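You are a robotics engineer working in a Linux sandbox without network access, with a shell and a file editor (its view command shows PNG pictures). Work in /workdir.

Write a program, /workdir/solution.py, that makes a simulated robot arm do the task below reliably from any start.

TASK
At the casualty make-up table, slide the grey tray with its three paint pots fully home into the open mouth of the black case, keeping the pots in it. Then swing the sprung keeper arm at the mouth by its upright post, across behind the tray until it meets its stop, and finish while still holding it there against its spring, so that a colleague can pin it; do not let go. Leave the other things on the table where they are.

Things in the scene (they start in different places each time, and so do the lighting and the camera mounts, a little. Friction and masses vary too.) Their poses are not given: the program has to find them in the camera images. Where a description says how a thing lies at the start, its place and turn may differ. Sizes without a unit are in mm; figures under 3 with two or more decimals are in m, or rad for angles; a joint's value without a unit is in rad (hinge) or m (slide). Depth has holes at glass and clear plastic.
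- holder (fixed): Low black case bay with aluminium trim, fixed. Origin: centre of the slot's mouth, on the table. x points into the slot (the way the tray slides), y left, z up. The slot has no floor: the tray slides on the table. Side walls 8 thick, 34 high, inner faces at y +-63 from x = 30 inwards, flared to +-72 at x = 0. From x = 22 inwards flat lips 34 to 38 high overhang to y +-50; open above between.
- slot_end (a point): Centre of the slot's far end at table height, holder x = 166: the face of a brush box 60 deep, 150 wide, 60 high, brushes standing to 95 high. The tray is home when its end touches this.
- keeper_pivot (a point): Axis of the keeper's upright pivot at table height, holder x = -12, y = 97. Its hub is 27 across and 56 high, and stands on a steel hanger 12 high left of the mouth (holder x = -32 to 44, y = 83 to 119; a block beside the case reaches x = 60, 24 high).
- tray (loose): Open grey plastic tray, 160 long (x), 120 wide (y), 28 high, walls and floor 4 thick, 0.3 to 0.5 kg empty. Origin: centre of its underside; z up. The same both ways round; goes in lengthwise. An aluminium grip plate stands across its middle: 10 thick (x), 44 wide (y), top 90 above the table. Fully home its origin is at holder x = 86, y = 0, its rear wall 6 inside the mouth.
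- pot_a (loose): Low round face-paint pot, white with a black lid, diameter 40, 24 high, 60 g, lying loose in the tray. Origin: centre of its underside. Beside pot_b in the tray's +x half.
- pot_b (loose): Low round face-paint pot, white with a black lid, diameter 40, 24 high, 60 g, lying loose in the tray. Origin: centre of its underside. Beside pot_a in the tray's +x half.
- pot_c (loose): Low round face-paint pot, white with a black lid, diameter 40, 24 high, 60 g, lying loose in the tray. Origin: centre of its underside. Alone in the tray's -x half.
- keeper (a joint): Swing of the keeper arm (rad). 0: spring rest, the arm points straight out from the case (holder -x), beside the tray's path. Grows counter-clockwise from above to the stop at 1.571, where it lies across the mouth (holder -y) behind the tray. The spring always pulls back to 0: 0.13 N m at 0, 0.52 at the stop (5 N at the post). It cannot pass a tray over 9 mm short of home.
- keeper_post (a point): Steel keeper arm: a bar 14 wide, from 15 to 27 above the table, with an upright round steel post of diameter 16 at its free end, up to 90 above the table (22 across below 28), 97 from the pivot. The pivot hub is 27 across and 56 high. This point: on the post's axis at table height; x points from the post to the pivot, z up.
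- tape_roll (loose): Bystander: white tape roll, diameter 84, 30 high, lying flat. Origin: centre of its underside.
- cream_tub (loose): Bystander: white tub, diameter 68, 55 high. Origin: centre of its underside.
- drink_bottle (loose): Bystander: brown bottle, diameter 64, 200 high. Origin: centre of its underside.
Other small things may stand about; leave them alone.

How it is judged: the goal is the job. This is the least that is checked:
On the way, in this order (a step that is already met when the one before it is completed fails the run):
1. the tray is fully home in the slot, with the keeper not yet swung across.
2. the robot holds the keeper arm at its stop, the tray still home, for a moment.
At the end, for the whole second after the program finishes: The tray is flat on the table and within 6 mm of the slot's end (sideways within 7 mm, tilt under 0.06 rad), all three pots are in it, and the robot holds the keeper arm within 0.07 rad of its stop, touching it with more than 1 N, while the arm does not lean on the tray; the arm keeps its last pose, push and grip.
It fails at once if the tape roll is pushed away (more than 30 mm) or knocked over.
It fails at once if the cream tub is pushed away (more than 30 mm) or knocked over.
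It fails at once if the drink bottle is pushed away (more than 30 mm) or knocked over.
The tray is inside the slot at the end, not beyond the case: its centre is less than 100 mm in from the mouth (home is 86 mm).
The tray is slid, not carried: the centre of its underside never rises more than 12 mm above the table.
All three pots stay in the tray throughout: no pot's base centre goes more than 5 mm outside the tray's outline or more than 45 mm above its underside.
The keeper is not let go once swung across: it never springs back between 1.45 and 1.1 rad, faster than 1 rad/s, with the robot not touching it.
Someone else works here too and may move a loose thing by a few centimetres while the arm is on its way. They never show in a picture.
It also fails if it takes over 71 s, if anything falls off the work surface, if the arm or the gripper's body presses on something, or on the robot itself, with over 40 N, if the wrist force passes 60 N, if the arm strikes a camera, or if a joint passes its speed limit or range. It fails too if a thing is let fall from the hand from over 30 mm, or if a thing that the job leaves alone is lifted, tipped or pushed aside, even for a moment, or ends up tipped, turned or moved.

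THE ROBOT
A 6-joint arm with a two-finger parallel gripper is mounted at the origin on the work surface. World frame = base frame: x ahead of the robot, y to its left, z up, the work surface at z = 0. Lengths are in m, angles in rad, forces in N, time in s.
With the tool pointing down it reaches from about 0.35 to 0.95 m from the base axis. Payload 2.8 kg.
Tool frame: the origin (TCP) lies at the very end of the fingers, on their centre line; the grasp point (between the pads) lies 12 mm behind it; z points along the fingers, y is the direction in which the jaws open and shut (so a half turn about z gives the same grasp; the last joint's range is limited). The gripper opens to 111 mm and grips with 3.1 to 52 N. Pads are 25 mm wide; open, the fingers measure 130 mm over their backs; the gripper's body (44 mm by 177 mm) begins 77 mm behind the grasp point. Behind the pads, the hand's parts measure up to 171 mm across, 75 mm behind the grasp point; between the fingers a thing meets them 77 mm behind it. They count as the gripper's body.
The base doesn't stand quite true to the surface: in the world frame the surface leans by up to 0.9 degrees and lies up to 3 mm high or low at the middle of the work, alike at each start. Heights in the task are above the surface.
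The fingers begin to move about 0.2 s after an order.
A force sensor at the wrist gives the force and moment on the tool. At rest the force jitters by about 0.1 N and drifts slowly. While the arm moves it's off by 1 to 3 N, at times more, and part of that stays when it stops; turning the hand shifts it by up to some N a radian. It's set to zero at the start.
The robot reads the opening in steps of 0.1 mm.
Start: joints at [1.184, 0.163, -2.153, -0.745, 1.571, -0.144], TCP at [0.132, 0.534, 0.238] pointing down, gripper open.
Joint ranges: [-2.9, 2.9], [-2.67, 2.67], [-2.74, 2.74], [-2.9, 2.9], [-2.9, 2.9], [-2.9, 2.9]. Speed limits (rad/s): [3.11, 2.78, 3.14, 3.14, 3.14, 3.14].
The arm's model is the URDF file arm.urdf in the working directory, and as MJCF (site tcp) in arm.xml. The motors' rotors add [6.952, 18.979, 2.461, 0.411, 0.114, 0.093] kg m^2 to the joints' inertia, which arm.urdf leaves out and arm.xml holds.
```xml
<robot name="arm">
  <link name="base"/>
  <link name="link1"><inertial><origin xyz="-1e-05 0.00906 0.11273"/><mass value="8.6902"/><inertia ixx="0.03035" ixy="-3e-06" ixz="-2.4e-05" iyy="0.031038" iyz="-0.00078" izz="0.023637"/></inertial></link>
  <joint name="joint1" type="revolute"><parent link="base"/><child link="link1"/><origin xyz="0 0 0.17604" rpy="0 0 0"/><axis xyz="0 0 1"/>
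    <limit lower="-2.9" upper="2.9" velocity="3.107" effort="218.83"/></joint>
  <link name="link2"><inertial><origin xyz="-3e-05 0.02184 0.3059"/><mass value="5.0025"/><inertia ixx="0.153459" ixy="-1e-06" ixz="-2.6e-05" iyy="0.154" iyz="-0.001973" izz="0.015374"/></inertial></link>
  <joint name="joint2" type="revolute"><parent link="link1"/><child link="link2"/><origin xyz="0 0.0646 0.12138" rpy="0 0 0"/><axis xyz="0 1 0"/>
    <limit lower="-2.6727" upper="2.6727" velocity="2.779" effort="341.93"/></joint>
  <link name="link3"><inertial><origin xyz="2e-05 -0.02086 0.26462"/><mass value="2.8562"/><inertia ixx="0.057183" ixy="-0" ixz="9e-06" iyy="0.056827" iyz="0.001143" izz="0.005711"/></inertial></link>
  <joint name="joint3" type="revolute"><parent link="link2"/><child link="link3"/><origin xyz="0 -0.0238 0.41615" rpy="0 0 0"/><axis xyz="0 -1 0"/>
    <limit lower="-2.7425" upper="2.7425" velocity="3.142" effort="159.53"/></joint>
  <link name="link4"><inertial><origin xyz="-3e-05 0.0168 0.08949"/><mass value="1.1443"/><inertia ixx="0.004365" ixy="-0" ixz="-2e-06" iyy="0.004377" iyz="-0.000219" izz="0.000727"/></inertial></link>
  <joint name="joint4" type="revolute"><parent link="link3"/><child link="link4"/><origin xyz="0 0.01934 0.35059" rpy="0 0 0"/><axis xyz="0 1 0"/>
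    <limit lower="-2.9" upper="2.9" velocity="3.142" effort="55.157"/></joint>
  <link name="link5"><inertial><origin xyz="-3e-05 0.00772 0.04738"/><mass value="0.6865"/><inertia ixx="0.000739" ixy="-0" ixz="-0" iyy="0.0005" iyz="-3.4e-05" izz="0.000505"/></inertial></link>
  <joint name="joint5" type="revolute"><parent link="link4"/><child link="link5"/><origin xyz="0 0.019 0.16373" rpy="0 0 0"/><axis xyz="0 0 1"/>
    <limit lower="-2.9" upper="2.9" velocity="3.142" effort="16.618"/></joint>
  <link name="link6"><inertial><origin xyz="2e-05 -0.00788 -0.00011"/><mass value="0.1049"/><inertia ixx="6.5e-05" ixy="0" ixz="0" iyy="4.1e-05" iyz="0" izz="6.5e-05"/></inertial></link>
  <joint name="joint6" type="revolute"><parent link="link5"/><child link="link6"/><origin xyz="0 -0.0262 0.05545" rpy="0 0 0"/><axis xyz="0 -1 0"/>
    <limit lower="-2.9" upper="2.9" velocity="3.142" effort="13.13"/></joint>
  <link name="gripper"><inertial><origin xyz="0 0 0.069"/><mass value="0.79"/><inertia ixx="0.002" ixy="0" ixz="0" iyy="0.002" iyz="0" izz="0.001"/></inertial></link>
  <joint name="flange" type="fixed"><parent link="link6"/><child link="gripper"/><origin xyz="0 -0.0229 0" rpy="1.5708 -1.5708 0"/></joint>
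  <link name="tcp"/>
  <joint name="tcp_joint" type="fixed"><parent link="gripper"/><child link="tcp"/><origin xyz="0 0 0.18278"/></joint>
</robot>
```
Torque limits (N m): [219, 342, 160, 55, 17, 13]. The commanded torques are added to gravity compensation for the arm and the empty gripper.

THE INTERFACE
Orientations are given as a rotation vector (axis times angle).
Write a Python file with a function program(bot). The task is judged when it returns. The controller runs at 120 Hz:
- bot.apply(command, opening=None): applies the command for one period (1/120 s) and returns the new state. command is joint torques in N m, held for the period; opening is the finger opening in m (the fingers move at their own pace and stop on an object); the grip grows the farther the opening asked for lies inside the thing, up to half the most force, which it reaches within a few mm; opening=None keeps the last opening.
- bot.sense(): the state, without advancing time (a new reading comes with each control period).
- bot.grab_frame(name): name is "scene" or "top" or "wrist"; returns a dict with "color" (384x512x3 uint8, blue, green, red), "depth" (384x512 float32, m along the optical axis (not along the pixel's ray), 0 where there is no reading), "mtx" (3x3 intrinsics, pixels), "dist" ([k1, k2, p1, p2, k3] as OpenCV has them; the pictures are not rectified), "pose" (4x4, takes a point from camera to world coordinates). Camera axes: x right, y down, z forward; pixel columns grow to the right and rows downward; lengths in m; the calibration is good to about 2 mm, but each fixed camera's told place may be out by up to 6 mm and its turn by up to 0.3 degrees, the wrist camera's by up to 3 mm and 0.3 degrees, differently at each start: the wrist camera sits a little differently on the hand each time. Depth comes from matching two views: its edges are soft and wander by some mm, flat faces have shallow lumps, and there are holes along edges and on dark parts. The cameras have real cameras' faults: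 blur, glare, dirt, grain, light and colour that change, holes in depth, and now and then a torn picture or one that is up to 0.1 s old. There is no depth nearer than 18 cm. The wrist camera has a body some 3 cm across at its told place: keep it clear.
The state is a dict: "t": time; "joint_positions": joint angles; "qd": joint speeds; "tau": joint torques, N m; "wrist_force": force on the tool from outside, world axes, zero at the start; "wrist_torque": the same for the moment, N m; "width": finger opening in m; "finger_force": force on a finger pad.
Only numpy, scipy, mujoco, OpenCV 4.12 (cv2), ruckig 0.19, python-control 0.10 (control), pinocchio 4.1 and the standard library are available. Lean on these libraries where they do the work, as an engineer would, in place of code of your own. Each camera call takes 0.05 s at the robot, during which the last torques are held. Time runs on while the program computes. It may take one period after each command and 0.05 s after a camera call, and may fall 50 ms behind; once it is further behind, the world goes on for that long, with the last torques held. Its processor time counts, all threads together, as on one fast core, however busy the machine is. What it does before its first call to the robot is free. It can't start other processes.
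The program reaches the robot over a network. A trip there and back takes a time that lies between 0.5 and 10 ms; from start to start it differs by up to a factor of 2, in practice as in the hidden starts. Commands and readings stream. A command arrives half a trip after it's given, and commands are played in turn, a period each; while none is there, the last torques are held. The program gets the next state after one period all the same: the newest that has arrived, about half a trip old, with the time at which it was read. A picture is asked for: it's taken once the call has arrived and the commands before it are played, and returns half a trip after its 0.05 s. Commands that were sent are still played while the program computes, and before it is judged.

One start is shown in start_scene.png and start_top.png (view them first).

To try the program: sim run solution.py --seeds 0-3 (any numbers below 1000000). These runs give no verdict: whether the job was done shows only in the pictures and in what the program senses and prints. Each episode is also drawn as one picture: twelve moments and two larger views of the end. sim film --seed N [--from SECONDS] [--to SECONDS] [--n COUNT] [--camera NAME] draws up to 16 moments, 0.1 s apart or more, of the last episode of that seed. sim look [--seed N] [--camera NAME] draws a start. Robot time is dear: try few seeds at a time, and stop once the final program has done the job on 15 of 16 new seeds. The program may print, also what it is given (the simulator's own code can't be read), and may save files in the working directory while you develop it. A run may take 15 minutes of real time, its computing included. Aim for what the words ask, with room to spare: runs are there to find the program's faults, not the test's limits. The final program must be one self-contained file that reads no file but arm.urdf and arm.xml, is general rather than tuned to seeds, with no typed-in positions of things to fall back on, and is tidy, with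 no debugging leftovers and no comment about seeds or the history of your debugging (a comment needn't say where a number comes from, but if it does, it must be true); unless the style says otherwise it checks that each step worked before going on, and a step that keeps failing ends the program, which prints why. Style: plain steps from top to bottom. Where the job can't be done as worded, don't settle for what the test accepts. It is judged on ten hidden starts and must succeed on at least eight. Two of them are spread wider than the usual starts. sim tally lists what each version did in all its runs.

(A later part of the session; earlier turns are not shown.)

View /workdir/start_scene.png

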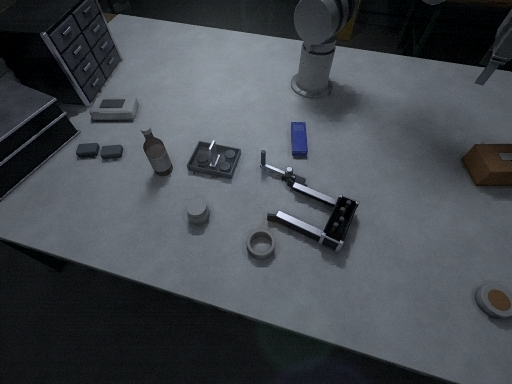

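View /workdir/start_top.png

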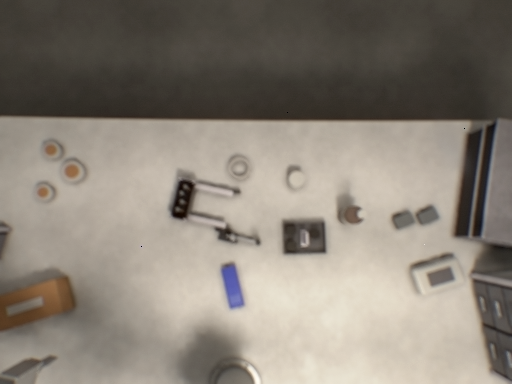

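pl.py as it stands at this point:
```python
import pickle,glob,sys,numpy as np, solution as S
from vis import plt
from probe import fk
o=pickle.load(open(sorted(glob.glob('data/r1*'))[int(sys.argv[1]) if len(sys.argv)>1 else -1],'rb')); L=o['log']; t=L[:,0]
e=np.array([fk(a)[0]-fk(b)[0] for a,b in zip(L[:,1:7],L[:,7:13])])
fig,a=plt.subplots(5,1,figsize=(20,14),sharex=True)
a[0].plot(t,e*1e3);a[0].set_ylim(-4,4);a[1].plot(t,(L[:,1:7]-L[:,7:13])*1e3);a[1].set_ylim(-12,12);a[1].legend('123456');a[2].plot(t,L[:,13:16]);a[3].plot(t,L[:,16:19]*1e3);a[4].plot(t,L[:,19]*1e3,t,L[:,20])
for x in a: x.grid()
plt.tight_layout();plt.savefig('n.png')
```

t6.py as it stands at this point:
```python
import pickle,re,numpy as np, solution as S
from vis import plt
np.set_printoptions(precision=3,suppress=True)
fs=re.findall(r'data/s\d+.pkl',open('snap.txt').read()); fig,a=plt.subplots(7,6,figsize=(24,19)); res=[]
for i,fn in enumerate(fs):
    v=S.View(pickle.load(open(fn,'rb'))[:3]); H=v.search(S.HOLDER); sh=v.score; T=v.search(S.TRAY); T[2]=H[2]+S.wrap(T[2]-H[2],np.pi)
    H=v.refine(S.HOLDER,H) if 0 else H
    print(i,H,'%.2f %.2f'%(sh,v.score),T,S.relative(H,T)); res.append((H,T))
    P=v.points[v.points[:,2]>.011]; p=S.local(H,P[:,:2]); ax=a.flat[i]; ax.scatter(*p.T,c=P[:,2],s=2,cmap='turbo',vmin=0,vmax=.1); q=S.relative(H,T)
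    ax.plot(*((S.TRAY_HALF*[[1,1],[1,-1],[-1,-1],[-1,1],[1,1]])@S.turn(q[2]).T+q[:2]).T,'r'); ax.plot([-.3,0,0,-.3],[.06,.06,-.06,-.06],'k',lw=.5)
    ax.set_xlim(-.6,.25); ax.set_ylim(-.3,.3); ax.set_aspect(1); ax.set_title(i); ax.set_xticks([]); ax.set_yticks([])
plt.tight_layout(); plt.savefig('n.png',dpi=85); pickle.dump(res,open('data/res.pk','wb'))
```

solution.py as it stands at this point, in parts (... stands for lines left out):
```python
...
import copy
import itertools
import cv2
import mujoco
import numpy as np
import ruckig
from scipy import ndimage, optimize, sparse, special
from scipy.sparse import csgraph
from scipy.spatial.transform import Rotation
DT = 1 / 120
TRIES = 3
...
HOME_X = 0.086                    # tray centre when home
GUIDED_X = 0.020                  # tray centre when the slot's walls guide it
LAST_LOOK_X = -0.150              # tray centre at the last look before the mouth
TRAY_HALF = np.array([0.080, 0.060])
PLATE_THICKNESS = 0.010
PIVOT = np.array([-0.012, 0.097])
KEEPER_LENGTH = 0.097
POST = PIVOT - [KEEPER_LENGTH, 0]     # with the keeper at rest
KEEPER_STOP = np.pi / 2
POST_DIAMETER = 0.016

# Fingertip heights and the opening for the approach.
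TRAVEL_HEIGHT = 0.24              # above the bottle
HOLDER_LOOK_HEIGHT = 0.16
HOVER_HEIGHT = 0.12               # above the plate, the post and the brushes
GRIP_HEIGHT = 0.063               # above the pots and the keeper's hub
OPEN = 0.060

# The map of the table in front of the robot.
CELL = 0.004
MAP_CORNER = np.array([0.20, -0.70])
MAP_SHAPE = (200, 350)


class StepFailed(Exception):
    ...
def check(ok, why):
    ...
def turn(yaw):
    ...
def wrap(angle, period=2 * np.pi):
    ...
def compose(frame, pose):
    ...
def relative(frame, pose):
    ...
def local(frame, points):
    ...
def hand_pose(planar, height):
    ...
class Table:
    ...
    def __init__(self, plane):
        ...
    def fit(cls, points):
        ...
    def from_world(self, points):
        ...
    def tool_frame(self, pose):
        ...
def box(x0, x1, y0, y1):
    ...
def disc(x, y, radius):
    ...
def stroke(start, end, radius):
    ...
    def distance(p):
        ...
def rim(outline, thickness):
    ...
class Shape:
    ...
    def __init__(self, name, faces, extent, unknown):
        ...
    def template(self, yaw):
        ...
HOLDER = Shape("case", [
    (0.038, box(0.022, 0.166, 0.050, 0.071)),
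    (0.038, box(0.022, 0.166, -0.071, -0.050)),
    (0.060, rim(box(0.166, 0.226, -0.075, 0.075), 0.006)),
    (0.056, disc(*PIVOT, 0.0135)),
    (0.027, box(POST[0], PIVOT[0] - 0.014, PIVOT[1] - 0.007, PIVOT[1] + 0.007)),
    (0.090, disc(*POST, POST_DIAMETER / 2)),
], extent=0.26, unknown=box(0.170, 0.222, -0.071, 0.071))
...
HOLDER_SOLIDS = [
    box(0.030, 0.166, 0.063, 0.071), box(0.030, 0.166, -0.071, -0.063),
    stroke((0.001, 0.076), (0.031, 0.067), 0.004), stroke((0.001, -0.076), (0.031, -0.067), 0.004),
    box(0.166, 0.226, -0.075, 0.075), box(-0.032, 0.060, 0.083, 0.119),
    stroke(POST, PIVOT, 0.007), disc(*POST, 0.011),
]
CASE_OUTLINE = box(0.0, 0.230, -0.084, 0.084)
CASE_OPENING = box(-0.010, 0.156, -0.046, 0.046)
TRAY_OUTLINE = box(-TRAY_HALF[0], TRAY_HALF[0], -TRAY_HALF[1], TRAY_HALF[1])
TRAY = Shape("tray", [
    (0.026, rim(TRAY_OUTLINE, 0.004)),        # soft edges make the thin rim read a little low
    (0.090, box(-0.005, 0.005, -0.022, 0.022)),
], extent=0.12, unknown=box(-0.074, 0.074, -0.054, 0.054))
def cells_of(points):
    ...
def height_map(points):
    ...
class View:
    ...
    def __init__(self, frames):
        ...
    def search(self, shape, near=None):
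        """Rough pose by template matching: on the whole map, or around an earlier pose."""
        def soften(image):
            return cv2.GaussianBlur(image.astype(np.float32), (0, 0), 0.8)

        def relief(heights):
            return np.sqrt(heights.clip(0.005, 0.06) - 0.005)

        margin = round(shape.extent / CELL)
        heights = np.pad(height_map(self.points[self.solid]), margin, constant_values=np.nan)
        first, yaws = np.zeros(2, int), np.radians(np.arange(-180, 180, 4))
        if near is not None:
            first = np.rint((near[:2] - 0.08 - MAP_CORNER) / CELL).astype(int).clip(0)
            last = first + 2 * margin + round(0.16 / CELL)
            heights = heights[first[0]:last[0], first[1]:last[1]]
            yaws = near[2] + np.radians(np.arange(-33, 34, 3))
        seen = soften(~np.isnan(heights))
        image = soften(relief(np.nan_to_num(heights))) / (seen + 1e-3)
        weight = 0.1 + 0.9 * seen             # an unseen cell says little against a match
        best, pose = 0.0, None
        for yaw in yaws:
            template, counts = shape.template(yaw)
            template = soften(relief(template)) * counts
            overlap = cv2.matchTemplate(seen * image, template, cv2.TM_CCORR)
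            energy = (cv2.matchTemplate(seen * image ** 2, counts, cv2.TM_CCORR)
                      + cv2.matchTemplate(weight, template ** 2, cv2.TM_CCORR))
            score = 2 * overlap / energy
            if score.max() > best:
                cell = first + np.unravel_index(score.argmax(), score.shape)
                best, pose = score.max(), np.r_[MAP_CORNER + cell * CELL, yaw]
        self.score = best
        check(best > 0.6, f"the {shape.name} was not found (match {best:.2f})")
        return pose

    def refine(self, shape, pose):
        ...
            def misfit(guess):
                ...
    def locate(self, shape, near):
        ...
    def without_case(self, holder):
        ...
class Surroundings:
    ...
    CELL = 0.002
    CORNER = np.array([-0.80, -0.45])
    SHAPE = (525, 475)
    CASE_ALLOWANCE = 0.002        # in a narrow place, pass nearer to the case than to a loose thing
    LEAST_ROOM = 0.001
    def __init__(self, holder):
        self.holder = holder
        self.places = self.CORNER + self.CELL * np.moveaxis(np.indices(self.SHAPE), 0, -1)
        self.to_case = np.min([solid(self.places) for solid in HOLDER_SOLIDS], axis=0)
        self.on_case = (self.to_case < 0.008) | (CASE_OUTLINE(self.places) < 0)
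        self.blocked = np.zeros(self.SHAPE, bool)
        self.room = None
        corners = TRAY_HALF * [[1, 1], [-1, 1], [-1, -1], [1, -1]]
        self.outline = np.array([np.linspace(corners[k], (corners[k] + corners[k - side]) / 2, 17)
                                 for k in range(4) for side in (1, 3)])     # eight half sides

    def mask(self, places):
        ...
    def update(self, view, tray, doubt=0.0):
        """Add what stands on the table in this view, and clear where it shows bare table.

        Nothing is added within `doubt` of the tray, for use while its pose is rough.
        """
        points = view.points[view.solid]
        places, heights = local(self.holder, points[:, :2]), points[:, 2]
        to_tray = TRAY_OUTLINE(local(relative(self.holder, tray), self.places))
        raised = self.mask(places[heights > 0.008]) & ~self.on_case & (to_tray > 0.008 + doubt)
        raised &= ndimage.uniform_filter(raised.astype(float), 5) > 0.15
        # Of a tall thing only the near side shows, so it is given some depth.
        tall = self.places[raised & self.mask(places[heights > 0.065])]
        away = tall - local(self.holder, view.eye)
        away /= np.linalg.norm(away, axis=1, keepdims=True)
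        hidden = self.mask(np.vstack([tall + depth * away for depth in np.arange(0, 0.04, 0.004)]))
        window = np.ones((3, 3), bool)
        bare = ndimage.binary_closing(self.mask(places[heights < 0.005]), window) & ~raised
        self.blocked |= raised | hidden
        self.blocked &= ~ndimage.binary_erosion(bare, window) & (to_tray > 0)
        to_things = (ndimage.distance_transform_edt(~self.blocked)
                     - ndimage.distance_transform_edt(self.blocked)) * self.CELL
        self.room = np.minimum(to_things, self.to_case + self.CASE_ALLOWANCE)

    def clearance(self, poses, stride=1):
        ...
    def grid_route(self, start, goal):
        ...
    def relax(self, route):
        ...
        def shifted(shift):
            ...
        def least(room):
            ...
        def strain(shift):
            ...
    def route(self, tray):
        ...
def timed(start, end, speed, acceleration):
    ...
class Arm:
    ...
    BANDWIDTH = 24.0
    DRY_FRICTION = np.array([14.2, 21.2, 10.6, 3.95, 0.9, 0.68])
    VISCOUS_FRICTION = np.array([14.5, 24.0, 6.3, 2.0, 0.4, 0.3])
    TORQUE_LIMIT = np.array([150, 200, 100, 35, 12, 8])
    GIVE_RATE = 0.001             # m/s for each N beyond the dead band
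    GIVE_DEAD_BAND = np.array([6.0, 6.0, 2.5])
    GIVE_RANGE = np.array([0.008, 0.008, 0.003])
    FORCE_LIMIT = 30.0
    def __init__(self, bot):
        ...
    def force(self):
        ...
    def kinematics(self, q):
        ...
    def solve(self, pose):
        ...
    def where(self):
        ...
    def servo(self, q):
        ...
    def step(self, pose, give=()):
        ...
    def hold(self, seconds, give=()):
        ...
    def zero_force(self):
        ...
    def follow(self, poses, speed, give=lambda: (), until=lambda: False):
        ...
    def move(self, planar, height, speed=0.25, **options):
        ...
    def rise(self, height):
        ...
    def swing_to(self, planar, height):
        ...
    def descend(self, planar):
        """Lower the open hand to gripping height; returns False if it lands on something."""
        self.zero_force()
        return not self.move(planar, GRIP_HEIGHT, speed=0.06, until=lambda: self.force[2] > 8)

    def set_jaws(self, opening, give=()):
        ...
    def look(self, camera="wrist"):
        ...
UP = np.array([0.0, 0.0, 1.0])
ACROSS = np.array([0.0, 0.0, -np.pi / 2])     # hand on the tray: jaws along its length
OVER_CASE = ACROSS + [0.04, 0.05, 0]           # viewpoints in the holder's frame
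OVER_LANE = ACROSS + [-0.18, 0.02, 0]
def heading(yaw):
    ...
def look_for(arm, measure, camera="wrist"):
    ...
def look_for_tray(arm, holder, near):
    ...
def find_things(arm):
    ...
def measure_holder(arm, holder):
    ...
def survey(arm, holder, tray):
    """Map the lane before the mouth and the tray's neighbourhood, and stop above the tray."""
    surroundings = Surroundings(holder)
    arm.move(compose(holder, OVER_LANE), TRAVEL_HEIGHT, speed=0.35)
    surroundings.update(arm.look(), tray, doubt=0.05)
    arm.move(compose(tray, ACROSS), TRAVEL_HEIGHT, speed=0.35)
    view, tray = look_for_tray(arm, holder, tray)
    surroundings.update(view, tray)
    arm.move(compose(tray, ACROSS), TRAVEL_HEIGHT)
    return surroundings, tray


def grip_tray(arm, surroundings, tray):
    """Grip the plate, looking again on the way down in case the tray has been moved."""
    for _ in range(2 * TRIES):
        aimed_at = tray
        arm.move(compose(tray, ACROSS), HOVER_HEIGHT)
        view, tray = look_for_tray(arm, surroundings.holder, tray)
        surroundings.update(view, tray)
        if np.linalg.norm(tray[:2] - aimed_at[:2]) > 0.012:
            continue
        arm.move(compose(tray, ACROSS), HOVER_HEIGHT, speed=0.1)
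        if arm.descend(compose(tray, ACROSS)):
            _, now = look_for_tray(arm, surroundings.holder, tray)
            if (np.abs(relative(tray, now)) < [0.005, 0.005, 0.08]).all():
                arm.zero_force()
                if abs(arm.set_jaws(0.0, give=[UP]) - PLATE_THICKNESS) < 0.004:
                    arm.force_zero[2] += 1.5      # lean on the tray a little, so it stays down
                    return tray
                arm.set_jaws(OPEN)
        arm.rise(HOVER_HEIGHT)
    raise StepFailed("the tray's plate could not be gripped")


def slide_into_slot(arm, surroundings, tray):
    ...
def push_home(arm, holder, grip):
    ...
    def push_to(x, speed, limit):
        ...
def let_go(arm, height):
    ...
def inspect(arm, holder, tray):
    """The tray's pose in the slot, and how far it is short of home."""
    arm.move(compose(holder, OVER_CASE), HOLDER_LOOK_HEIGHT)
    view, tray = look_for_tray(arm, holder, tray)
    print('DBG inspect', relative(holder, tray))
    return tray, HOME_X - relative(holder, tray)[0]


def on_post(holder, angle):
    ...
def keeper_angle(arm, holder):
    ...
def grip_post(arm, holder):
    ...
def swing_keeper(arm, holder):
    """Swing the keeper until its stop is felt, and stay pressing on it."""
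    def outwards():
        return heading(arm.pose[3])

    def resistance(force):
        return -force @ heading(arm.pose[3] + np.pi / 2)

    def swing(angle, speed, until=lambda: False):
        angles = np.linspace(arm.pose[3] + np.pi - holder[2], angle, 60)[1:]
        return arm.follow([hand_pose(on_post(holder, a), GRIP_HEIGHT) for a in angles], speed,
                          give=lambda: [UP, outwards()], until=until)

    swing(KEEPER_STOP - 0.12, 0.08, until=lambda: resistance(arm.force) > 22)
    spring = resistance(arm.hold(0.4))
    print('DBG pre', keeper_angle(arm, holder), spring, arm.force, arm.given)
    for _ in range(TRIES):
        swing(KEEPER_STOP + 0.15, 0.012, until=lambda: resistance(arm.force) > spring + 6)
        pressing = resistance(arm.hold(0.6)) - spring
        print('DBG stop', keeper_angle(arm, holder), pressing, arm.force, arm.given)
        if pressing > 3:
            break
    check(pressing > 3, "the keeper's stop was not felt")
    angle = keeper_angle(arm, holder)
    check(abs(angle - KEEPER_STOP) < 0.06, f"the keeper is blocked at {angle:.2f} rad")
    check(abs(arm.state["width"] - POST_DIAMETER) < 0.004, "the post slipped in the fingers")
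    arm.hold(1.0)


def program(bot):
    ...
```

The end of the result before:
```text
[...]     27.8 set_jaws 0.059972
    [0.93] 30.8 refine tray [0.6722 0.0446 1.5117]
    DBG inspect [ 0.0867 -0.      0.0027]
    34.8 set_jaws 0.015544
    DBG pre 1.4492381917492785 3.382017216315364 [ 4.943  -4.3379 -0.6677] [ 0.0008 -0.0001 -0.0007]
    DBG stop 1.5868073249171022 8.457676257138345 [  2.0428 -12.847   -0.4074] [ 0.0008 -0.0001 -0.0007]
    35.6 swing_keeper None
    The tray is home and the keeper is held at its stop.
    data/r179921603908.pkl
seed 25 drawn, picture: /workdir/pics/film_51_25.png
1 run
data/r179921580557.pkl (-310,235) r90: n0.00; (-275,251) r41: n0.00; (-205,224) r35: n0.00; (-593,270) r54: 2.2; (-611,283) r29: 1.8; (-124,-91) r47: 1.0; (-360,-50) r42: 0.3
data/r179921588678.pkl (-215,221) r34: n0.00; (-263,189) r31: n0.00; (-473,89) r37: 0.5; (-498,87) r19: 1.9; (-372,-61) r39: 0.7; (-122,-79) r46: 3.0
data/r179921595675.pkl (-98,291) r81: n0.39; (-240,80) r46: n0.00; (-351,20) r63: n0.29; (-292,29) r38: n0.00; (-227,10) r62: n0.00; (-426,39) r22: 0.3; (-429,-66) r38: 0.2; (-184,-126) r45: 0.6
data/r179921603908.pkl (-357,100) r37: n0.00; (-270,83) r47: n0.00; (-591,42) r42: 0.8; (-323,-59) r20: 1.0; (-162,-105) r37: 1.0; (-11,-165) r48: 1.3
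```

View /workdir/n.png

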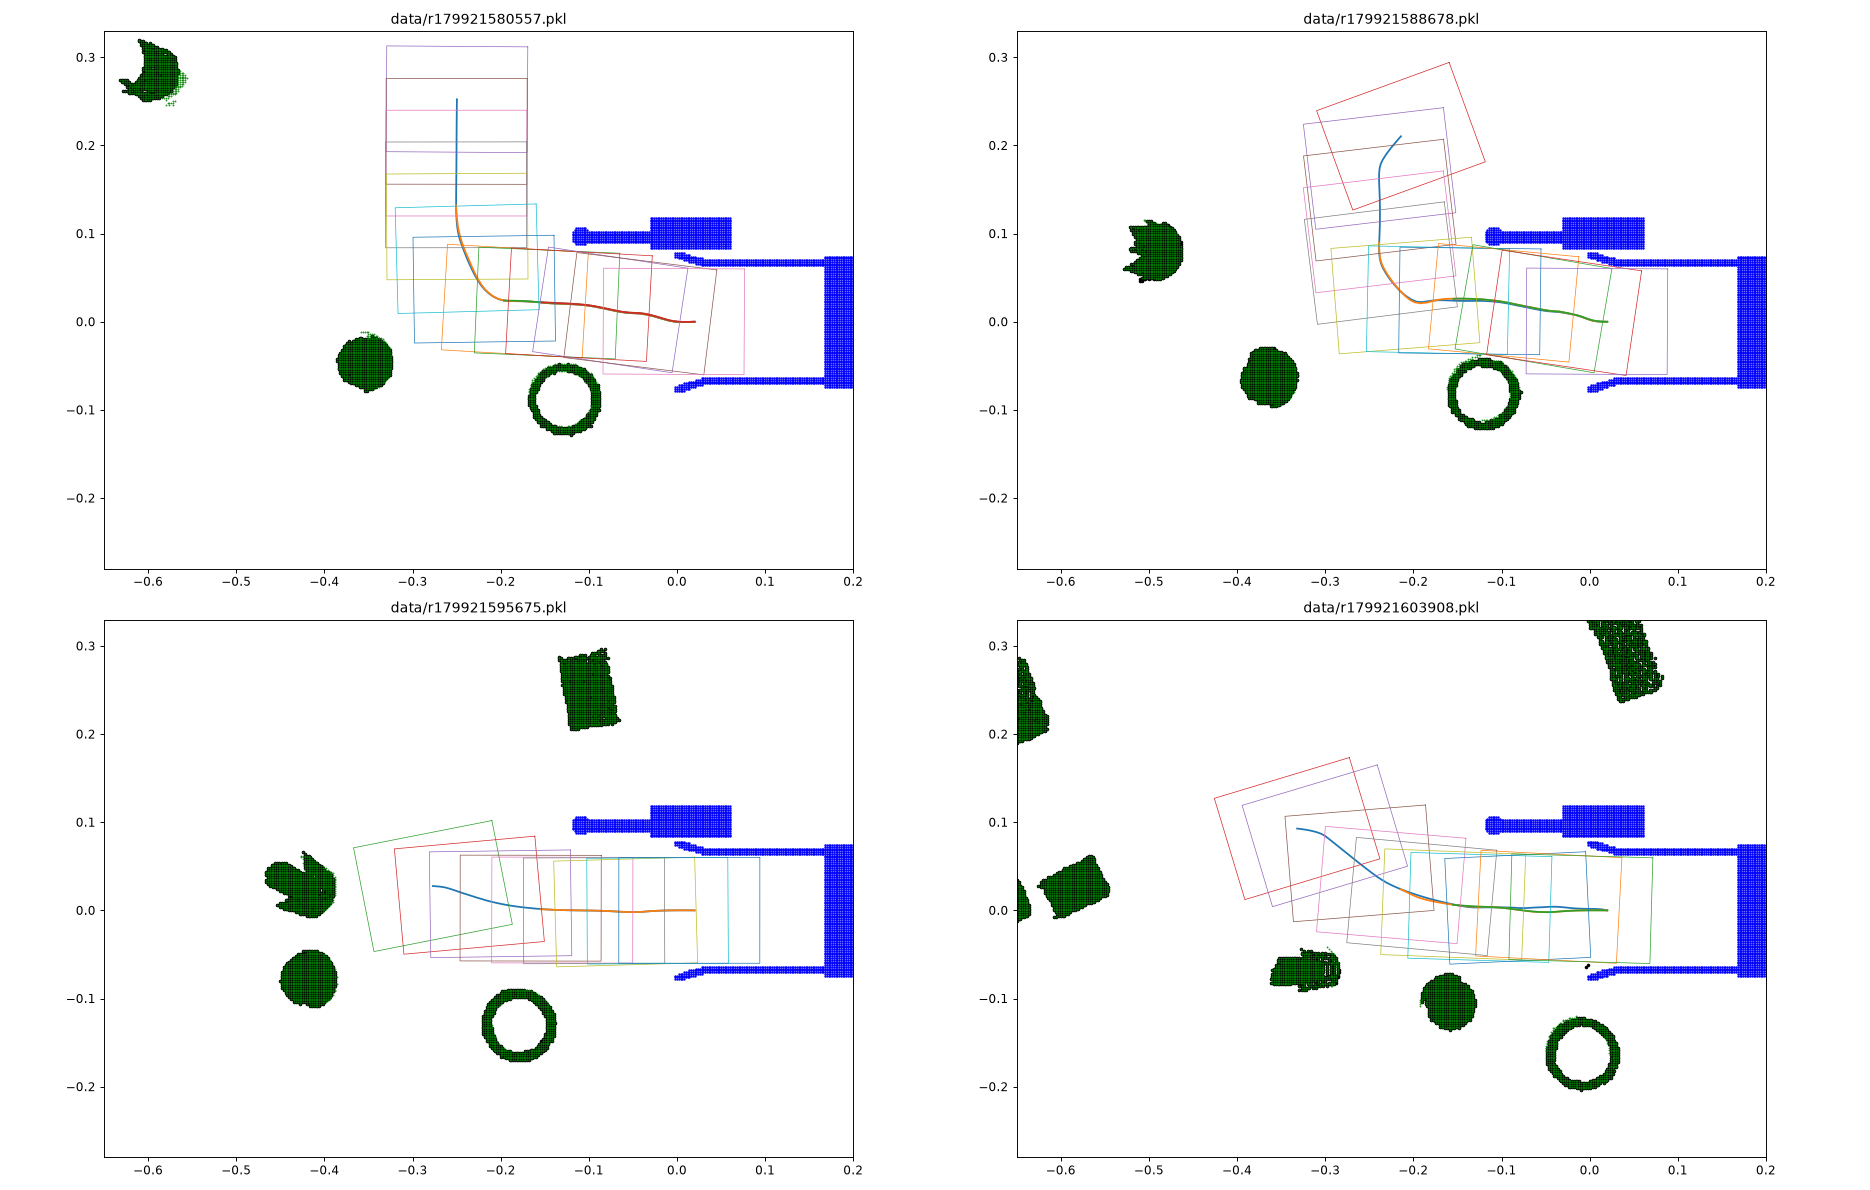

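```bash
cd /workdir; cat > mv2.py <<'E'
import pickle,glob,sys,numpy as np, solution as S
from scipy import ndimage,optimize
np.set_printoptions(precision=1,suppress=True)
for fn in sorted(glob.glob('data/r1*'))[-int(sys.argv[1]):]:
    o=pickle.load(open(fn,'rb')); A,B=S.View(o['fr'][1]),S.View(o['fr'][-2])
    if not o['pl']: continue
    b,H,_=o['pl'][0]; l,n=ndimage.label(b); out=[]
    for i in range(1,n+1):
        c=np.argwhere(l==i)*.002+S.Surroundings.CORNER; ctr=(c.max(0)+c.min(0))/2
        if len(c)<200 or ctr[1]>0: continue
        for top,R in ((.03,.042),(.055,.034)):
            r=[]
            for v in (A,B):
                p=S.local(H,v.points[:,:2]); k=(abs(v.points[:,2]-top)<.002)&(np.linalg.norm(p-ctr,axis=1)<R+.008)&v.solid
                if k.sum()>300: r.append(p[k].mean(0)*1e3 if top>.04 else optimize.least_squares(lambda x:np.linalg.norm(p[k]*1e3-x[:2],axis=1)-x[2],np.r_[ctr*1e3,37]).x[:2])
            if len(r)==2: out.append(f'{top} {r[0]} moved {r[1]-r[0]}')
    print(fn,out)
E
python mv2.py 4; python pl.py -3
```

View /workdir/n.png

```text
data/r179921580557.pkl ['0.03 [-125.8  -87. ] moved [-0.1 -0.1]']
data/r179921588678.pkl ['0.03 [-118.4  -80.6] moved [-0.1  0.1]']
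data/r179921595675.pkl ['0.03 [-175.9 -130. ] moved [0.1 0.1]']
data/r179921603908.pkl ['0.055 [-153.6 -105.3] moved [-0.3 -0.3]', '0.03 [  -6.  -163.7] moved [0.1 1.4]']
```

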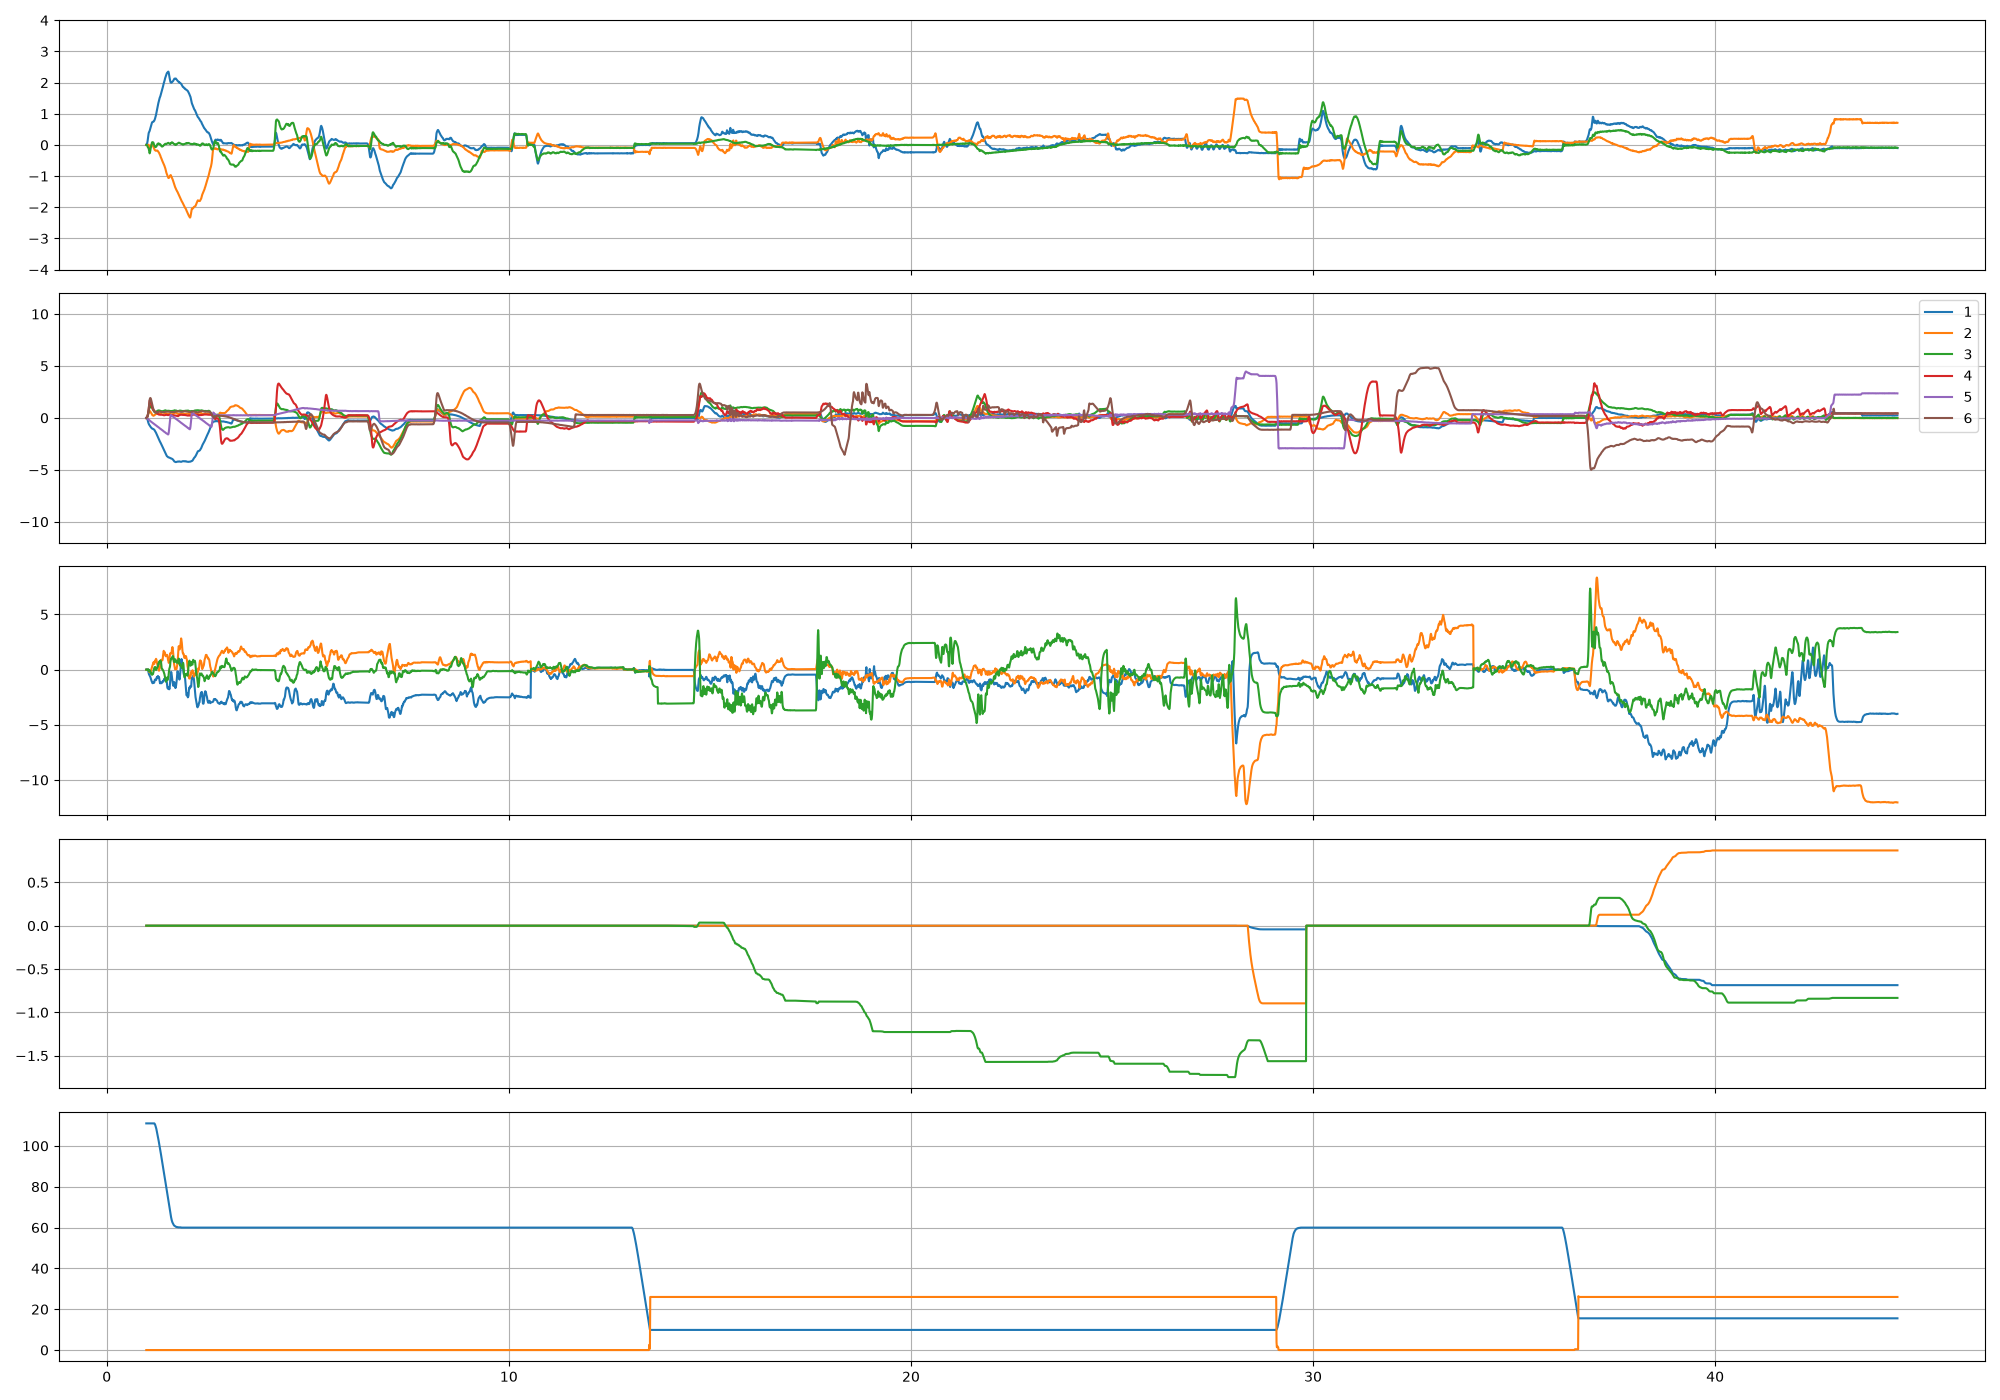

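```bash
cd /workdir; python - <<'E'
import re
s=open('solution.py').read()
def rep(a,b):
    global s
    assert a in s,a
    s=s.replace(a,b)
rep("(self.to_case < 0.008) | (CASE_OUTLINE(self.places) < 0)","(self.to_case < 0.012) | (CASE_OUTLINE(self.places) < 0.012)")
rep("        self.blocked |= raised | hidden\n","        self.blocked |= raised | ndimage.binary_dilation(hidden, window, iterations=5)\n")
rep("so it is given some depth.","so it is given some depth and width.")
rep("# Fingertip heights and the opening for the approach.","# Fingertip heights and openings.")
rep("OPEN = 0.060\n","OPEN = 0.060\nWIDE_OPEN = 0.104                 # straddles the plate even if the tray is moved at the last moment\n")
rep("        aimed_at = tray\n","        aimed_at = tray\n        arm.opening = WIDE_OPEN\n")
rep("speed=0.06, until=lambda: self.force[2] > 8","speed=0.05, until=lambda: self.force[2] > 6")
rep("    view, tray = look_for_tray(arm, holder, tray)\n    print('DBG inspect'","    _, tray = look_for_tray(arm, holder, tray)\n    print('DBG inspect'")
rep("""    check(pressing > 3, "the keeper's stop was not felt")
""","""    check(resistance(arm.hold(1.0)) - spring > 2, "the keeper's stop was not felt")
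""")
rep('''"the post slipped in the fingers")\n    arm.hold(1.0)\n''','''"the post slipped in the fingers")\n''')
open('dbg.py','w').write(s)
s=re.sub(r" *print\('DBG.*\n","",s); rep("        self.score = best\n","")
rep('''        pressing = resistance(arm.hold(0.6)) - spring
        if pressing > 3:''','''        if resistance(arm.hold(0.6)) - spring > 3:''')
open('solution.py','w').write(s)
E
cat > t7.py <<'E'
import pickle,re,numpy as np, dbg as S
S.check=lambda *a:0
fs=re.findall(r'data/s\d+.pkl',open('snap.txt').read()); res=pickle.load(open('data/res.pk','rb')); a=[]
for fn,(H,T) in list(zip(fs,res))[::2]:
    v=S.View(pickle.load(open(fn,'rb'))[:3]); P=v.points.copy()
    v.points[S.TRAY_OUTLINE(S.local(T,P[:,:2]))<.02,2]=0; v.search(S.TRAY); t=v.score; v.points=P
    v.points[S.box(-.13,.25,-.1,.14)(S.local(H,P[:,:2]))<0,2]=0; v.search(S.HOLDER); a.append((t,v.score))
print(np.max(a,0))
E
python t7.py
cat dbg.py hook.txt > dev.py
cat dev.py - > dev2.py <<'E'
_ft=find_things
def find_things(arm):
    h,t=_ft(arm); return h,t+[.03,-.03,.2]
_lt=look_for_tray; N=[0]
def look_for_tray(arm,h,near):
    v,t=_lt(arm,h,near); N[0]+=1
    return v,t+({1:[.0,.03,0],3:[.008,.006,0]}.get(N[0],[0,0,0]))
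_ph=push_home; K=[0]
def push_home(arm,h,g):
    K[0]+=1
    if K[0]>1: return _ph(arm,h,g)
    arm.move(compose(compose(h,np.array([.07,0,0])),g),GRIP_HEIGHT,.05)
E
sim run dev2.py --seeds 0-0; sim run dev.py --seeds 8-8
```

```text
[0.8256376 0.6696735]
seed 0: stopped at 57.46 s: the program stopped with an error, or used up its computing time (57.46 s, 2.38 s of it while the program computed)
  peaks (forces smoothed over 0.04 s; joint_speed as a share of its limit): {'wrist_N': 11.71, 'joint_speed': 0.47}
  printed:
    Traceback (most recent call last):
      File "/workdir/dev2.py", line 822, in program
        n=f'data/r{int(time.time()*100)}.pkl'; print(n); pickle.dump(dict(log=np.array(LOG),fr=FR,mark=MARK,pl=PL),open(n,'wb'))
                                                         ~~~~~~~~~~~^^^^^^^^^^^^^^^^^^^^^^^^^^^^^^^^^^^^^^^^^^^^^^^^^^^^^^^^^^^^
    OSError: [Errno 27] File too large
    [0.92] [0.91] [0.90] 3.9 refine case [0.6064 0.0503 1.3326]
    [0.91] 7.9 refine tray [ 0.5773 -0.2437  1.7568]
    [0.89] 10.3 refine tray [ 0.5773 -0.2431  1.7554]
    [0.90] 11.3 refine tray [ 0.5773 -0.2434  1.757 ]
    [0.78] 14.4 refine tray [ 0.5776 -0.2437  1.7573]
    [0.89] 15.7 refine tray [ 0.5774 -0.2434  1.7592]
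    [0.79] 18.7 refine tray [ 0.5775 -0.2437  1.7572]
    19.1 set_jaws 0.00986
    20.6 refine tray [ 0.5775 -0.2448  1.7598]
    DBG room 0.0013004832136433104 0.0013004832136433104 [-0.2936 -0.0416  0.4272]
    20.6 plan 53 [-0.2936 -0.0416  0.4272]
    24.0 refine tray [ 0.5789 -0.1025  1.3697]
    DBG room 0.03562713959367675 0.004794116064083095 [-0.034  -0.0012  0.015 ]
    24.0 plan 30 [-0.155  -0.0094  0.0371]
    20.2 slide_into_slot [ 0.0014 -0.0001 -1.5725]
    29.8 set_jaws 0.059972
    [0.88] 32.8 refine tray [0.6222 0.1183 1.331 ]
    DBG inspect [ 0.0698  0.0007 -0.0016]
    [0.87] 34.1 refine tray [0.6227 0.1184 1.3291]
    [0.71] 36.8 refine tray [0.602  0.1822 1.8302]
    [0.88] 38.0 refine tray [0.6227 0.1184 1.3312]
    [0.71] 40.7 refine tray [0.6005 0.1811 1.8593]
    [0.87] 42.0 refine tray [0.6227 0.1184 1.3297]
    [0.71] 44.7 refine tray [0.6015 0.1822 1.8403]
    [0.88] 45.9 refine tray [0.6228 0.1184 1.3296]
    [0.71] 48.6 refine tray [0.6003 0.181  1.8589]
    [0.86] 49.9 refine tray [0.6229 0.1184 1.3314]
    [0.71] 52.6 refine tray [0.5995 0.1804 1.884 ]
    [0.87] 53.8 refine tray [0.6228 0.1184 1.3313]
    [0.71] 56.5 refine tray [0.6019 0.1822 1.831 ]
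    Stopped: the tray's plate could not be gripped.
    data/r179921622924.pkl
seed 0 drawn, picture: /workdir/pics/film_52_0.png
1 run
seed 8: ran (30.87 s, 2.44 s of it while the program computed)
  peaks (forces smoothed over 0.04 s; joint_speed as a share of its limit): {'wrist_N': 6.23, 'joint_speed': 0.32}
  printed:
    [0.90] [0.89] [0.90] 4.2 refine case [0.6907 0.0665 1.7151]
    [0.90] 8.0 refine tray [ 0.5678 -0.1865  1.4682]
    [0.88] 9.9 refine tray [ 0.5682 -0.1862  1.4687]
    [0.78] 12.6 refine tray [ 0.5682 -0.1861  1.4672]
    12.9 set_jaws 0.00986
    14.5 refine tray [ 0.5682 -0.1858  1.4662]
    DBG room 0.04516648406624546 -0.005005677868783297 [-0.1839  0.0106  0.129 ]
    14.9 set_jaws 0.059972
    [0.90] 20.1 refine tray [ 0.568  -0.1863  1.4672]
    [0.89] 21.8 refine tray [ 0.5682 -0.186   1.4665]
    [0.78] 24.6 refine tray [ 0.5683 -0.1858  1.4661]
    24.9 set_jaws 0.00986
    26.5 refine tray [ 0.5683 -0.1856  1.4645]
    DBG room 0.04504437127112724 -0.006 [-0.0444 -0.0015 -0.5669]
    27.0 set_jaws 0.059972
    Stopped: no gap is wide enough for the tray without pushing something aside.
    data/r179921628080.pkl
seed 8 drawn, picture: /workdir/pics/film_53_8.png
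1 run
```

```bash
cd /workdir; rm data/r179921622924.pkl; cat > t7.py <<'E'
import pickle,re,numpy as np, dbg as S
np.set_printoptions(precision=3,suppress=True)
S.check=lambda *a:0
fs=re.findall(r'data/s\d+.pkl',open('snap.txt').read()); res=pickle.load(open('data/res.pk','rb')); a=[]
def plate(v,T):
    k=S.box(-.012,.012,-.025,.025)(S.local(T,v.points[:,:2]))<0; h=v.points[k,2]; return ((h>.06)&(h<.1)).sum()
for fn,(H,T) in list(zip(fs,res))[::2]:
    v=S.View(pickle.load(open(fn,'rb'))[:3]); n=plate(v,T)
    v.points[S.TRAY_OUTLINE(S.local(T,v.points[:,:2]))<.02,2]=0; t=v.search(S.TRAY); print(n,'%.2f'%v.score,t,S.relative(H,t),plate(v,t))
E
python t7.py
```

```text
43 0.81 [ 0.34   0.668 -2.862] [ 0.532  0.413 -4.189] 119
30 0.81 [ 0.336  0.664 -2.862] [ 0.493  0.335 -4.259] 114
43 0.81 [ 0.372 -0.692 -1.257] [-0.749  0.11  -2.583] 0
45 0.81 [ 0.416 -0.684 -2.374] [-0.883  0.081 -3.91 ] 0
36 0.81 [ 0.336  0.664 -2.862] [ 0.634  0.287 -4.538] 113
44 0.81 [ 0.376 -0.688 -1.257] [-0.77   0.039 -2.653] 0
59 0.82 [ 0.376 -0.684 -1.257] [-0.849  0.07  -2.653] 0
34 0.82 [ 0.328  0.668 -2.862] [ 0.573  0.252 -4.608] 107
34 0.81 [ 0.372 -0.692 -1.257] [-0.853  0.152 -2.723] 0
41 0.82 [ 0.332  0.668 -2.862] [ 0.508  0.428 -4.189] 100
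38 0.82 [ 0.376 -0.692 -1.257] [-0.714  0.285 -2.862] 0
44 0.82 [ 0.376 -0.692 -1.257] [-0.801  0.338 -2.932] 0
44 0.83 [ 0.324  0.672 -2.862] [ 0.567  0.3   -4.468] 109
37 0.82 [ 0.328  0.664 -2.862] [ 0.559  0.118 -4.538] 108
42 0.81 [ 0.384 -0.688 -1.257] [-0.795  0.066 -2.583] 0
43 0.81 [ 0.3    0.656 -2.932] [ 0.606  0.283 -4.538] 113
32 0.82 [ 0.38  -0.688 -1.257] [-0.785  0.082 -2.723] 0
42 0.81 [ 0.364 -0.684 -0.768] [-0.766  0.249 -2.443] 0
29 0.82 [ 0.38  -0.692 -1.257] [-0.766  0.261 -2.793] 0
48 0.82 [ 0.384 -0.692 -1.257] [-0.77   0.303 -2.862] 0
```

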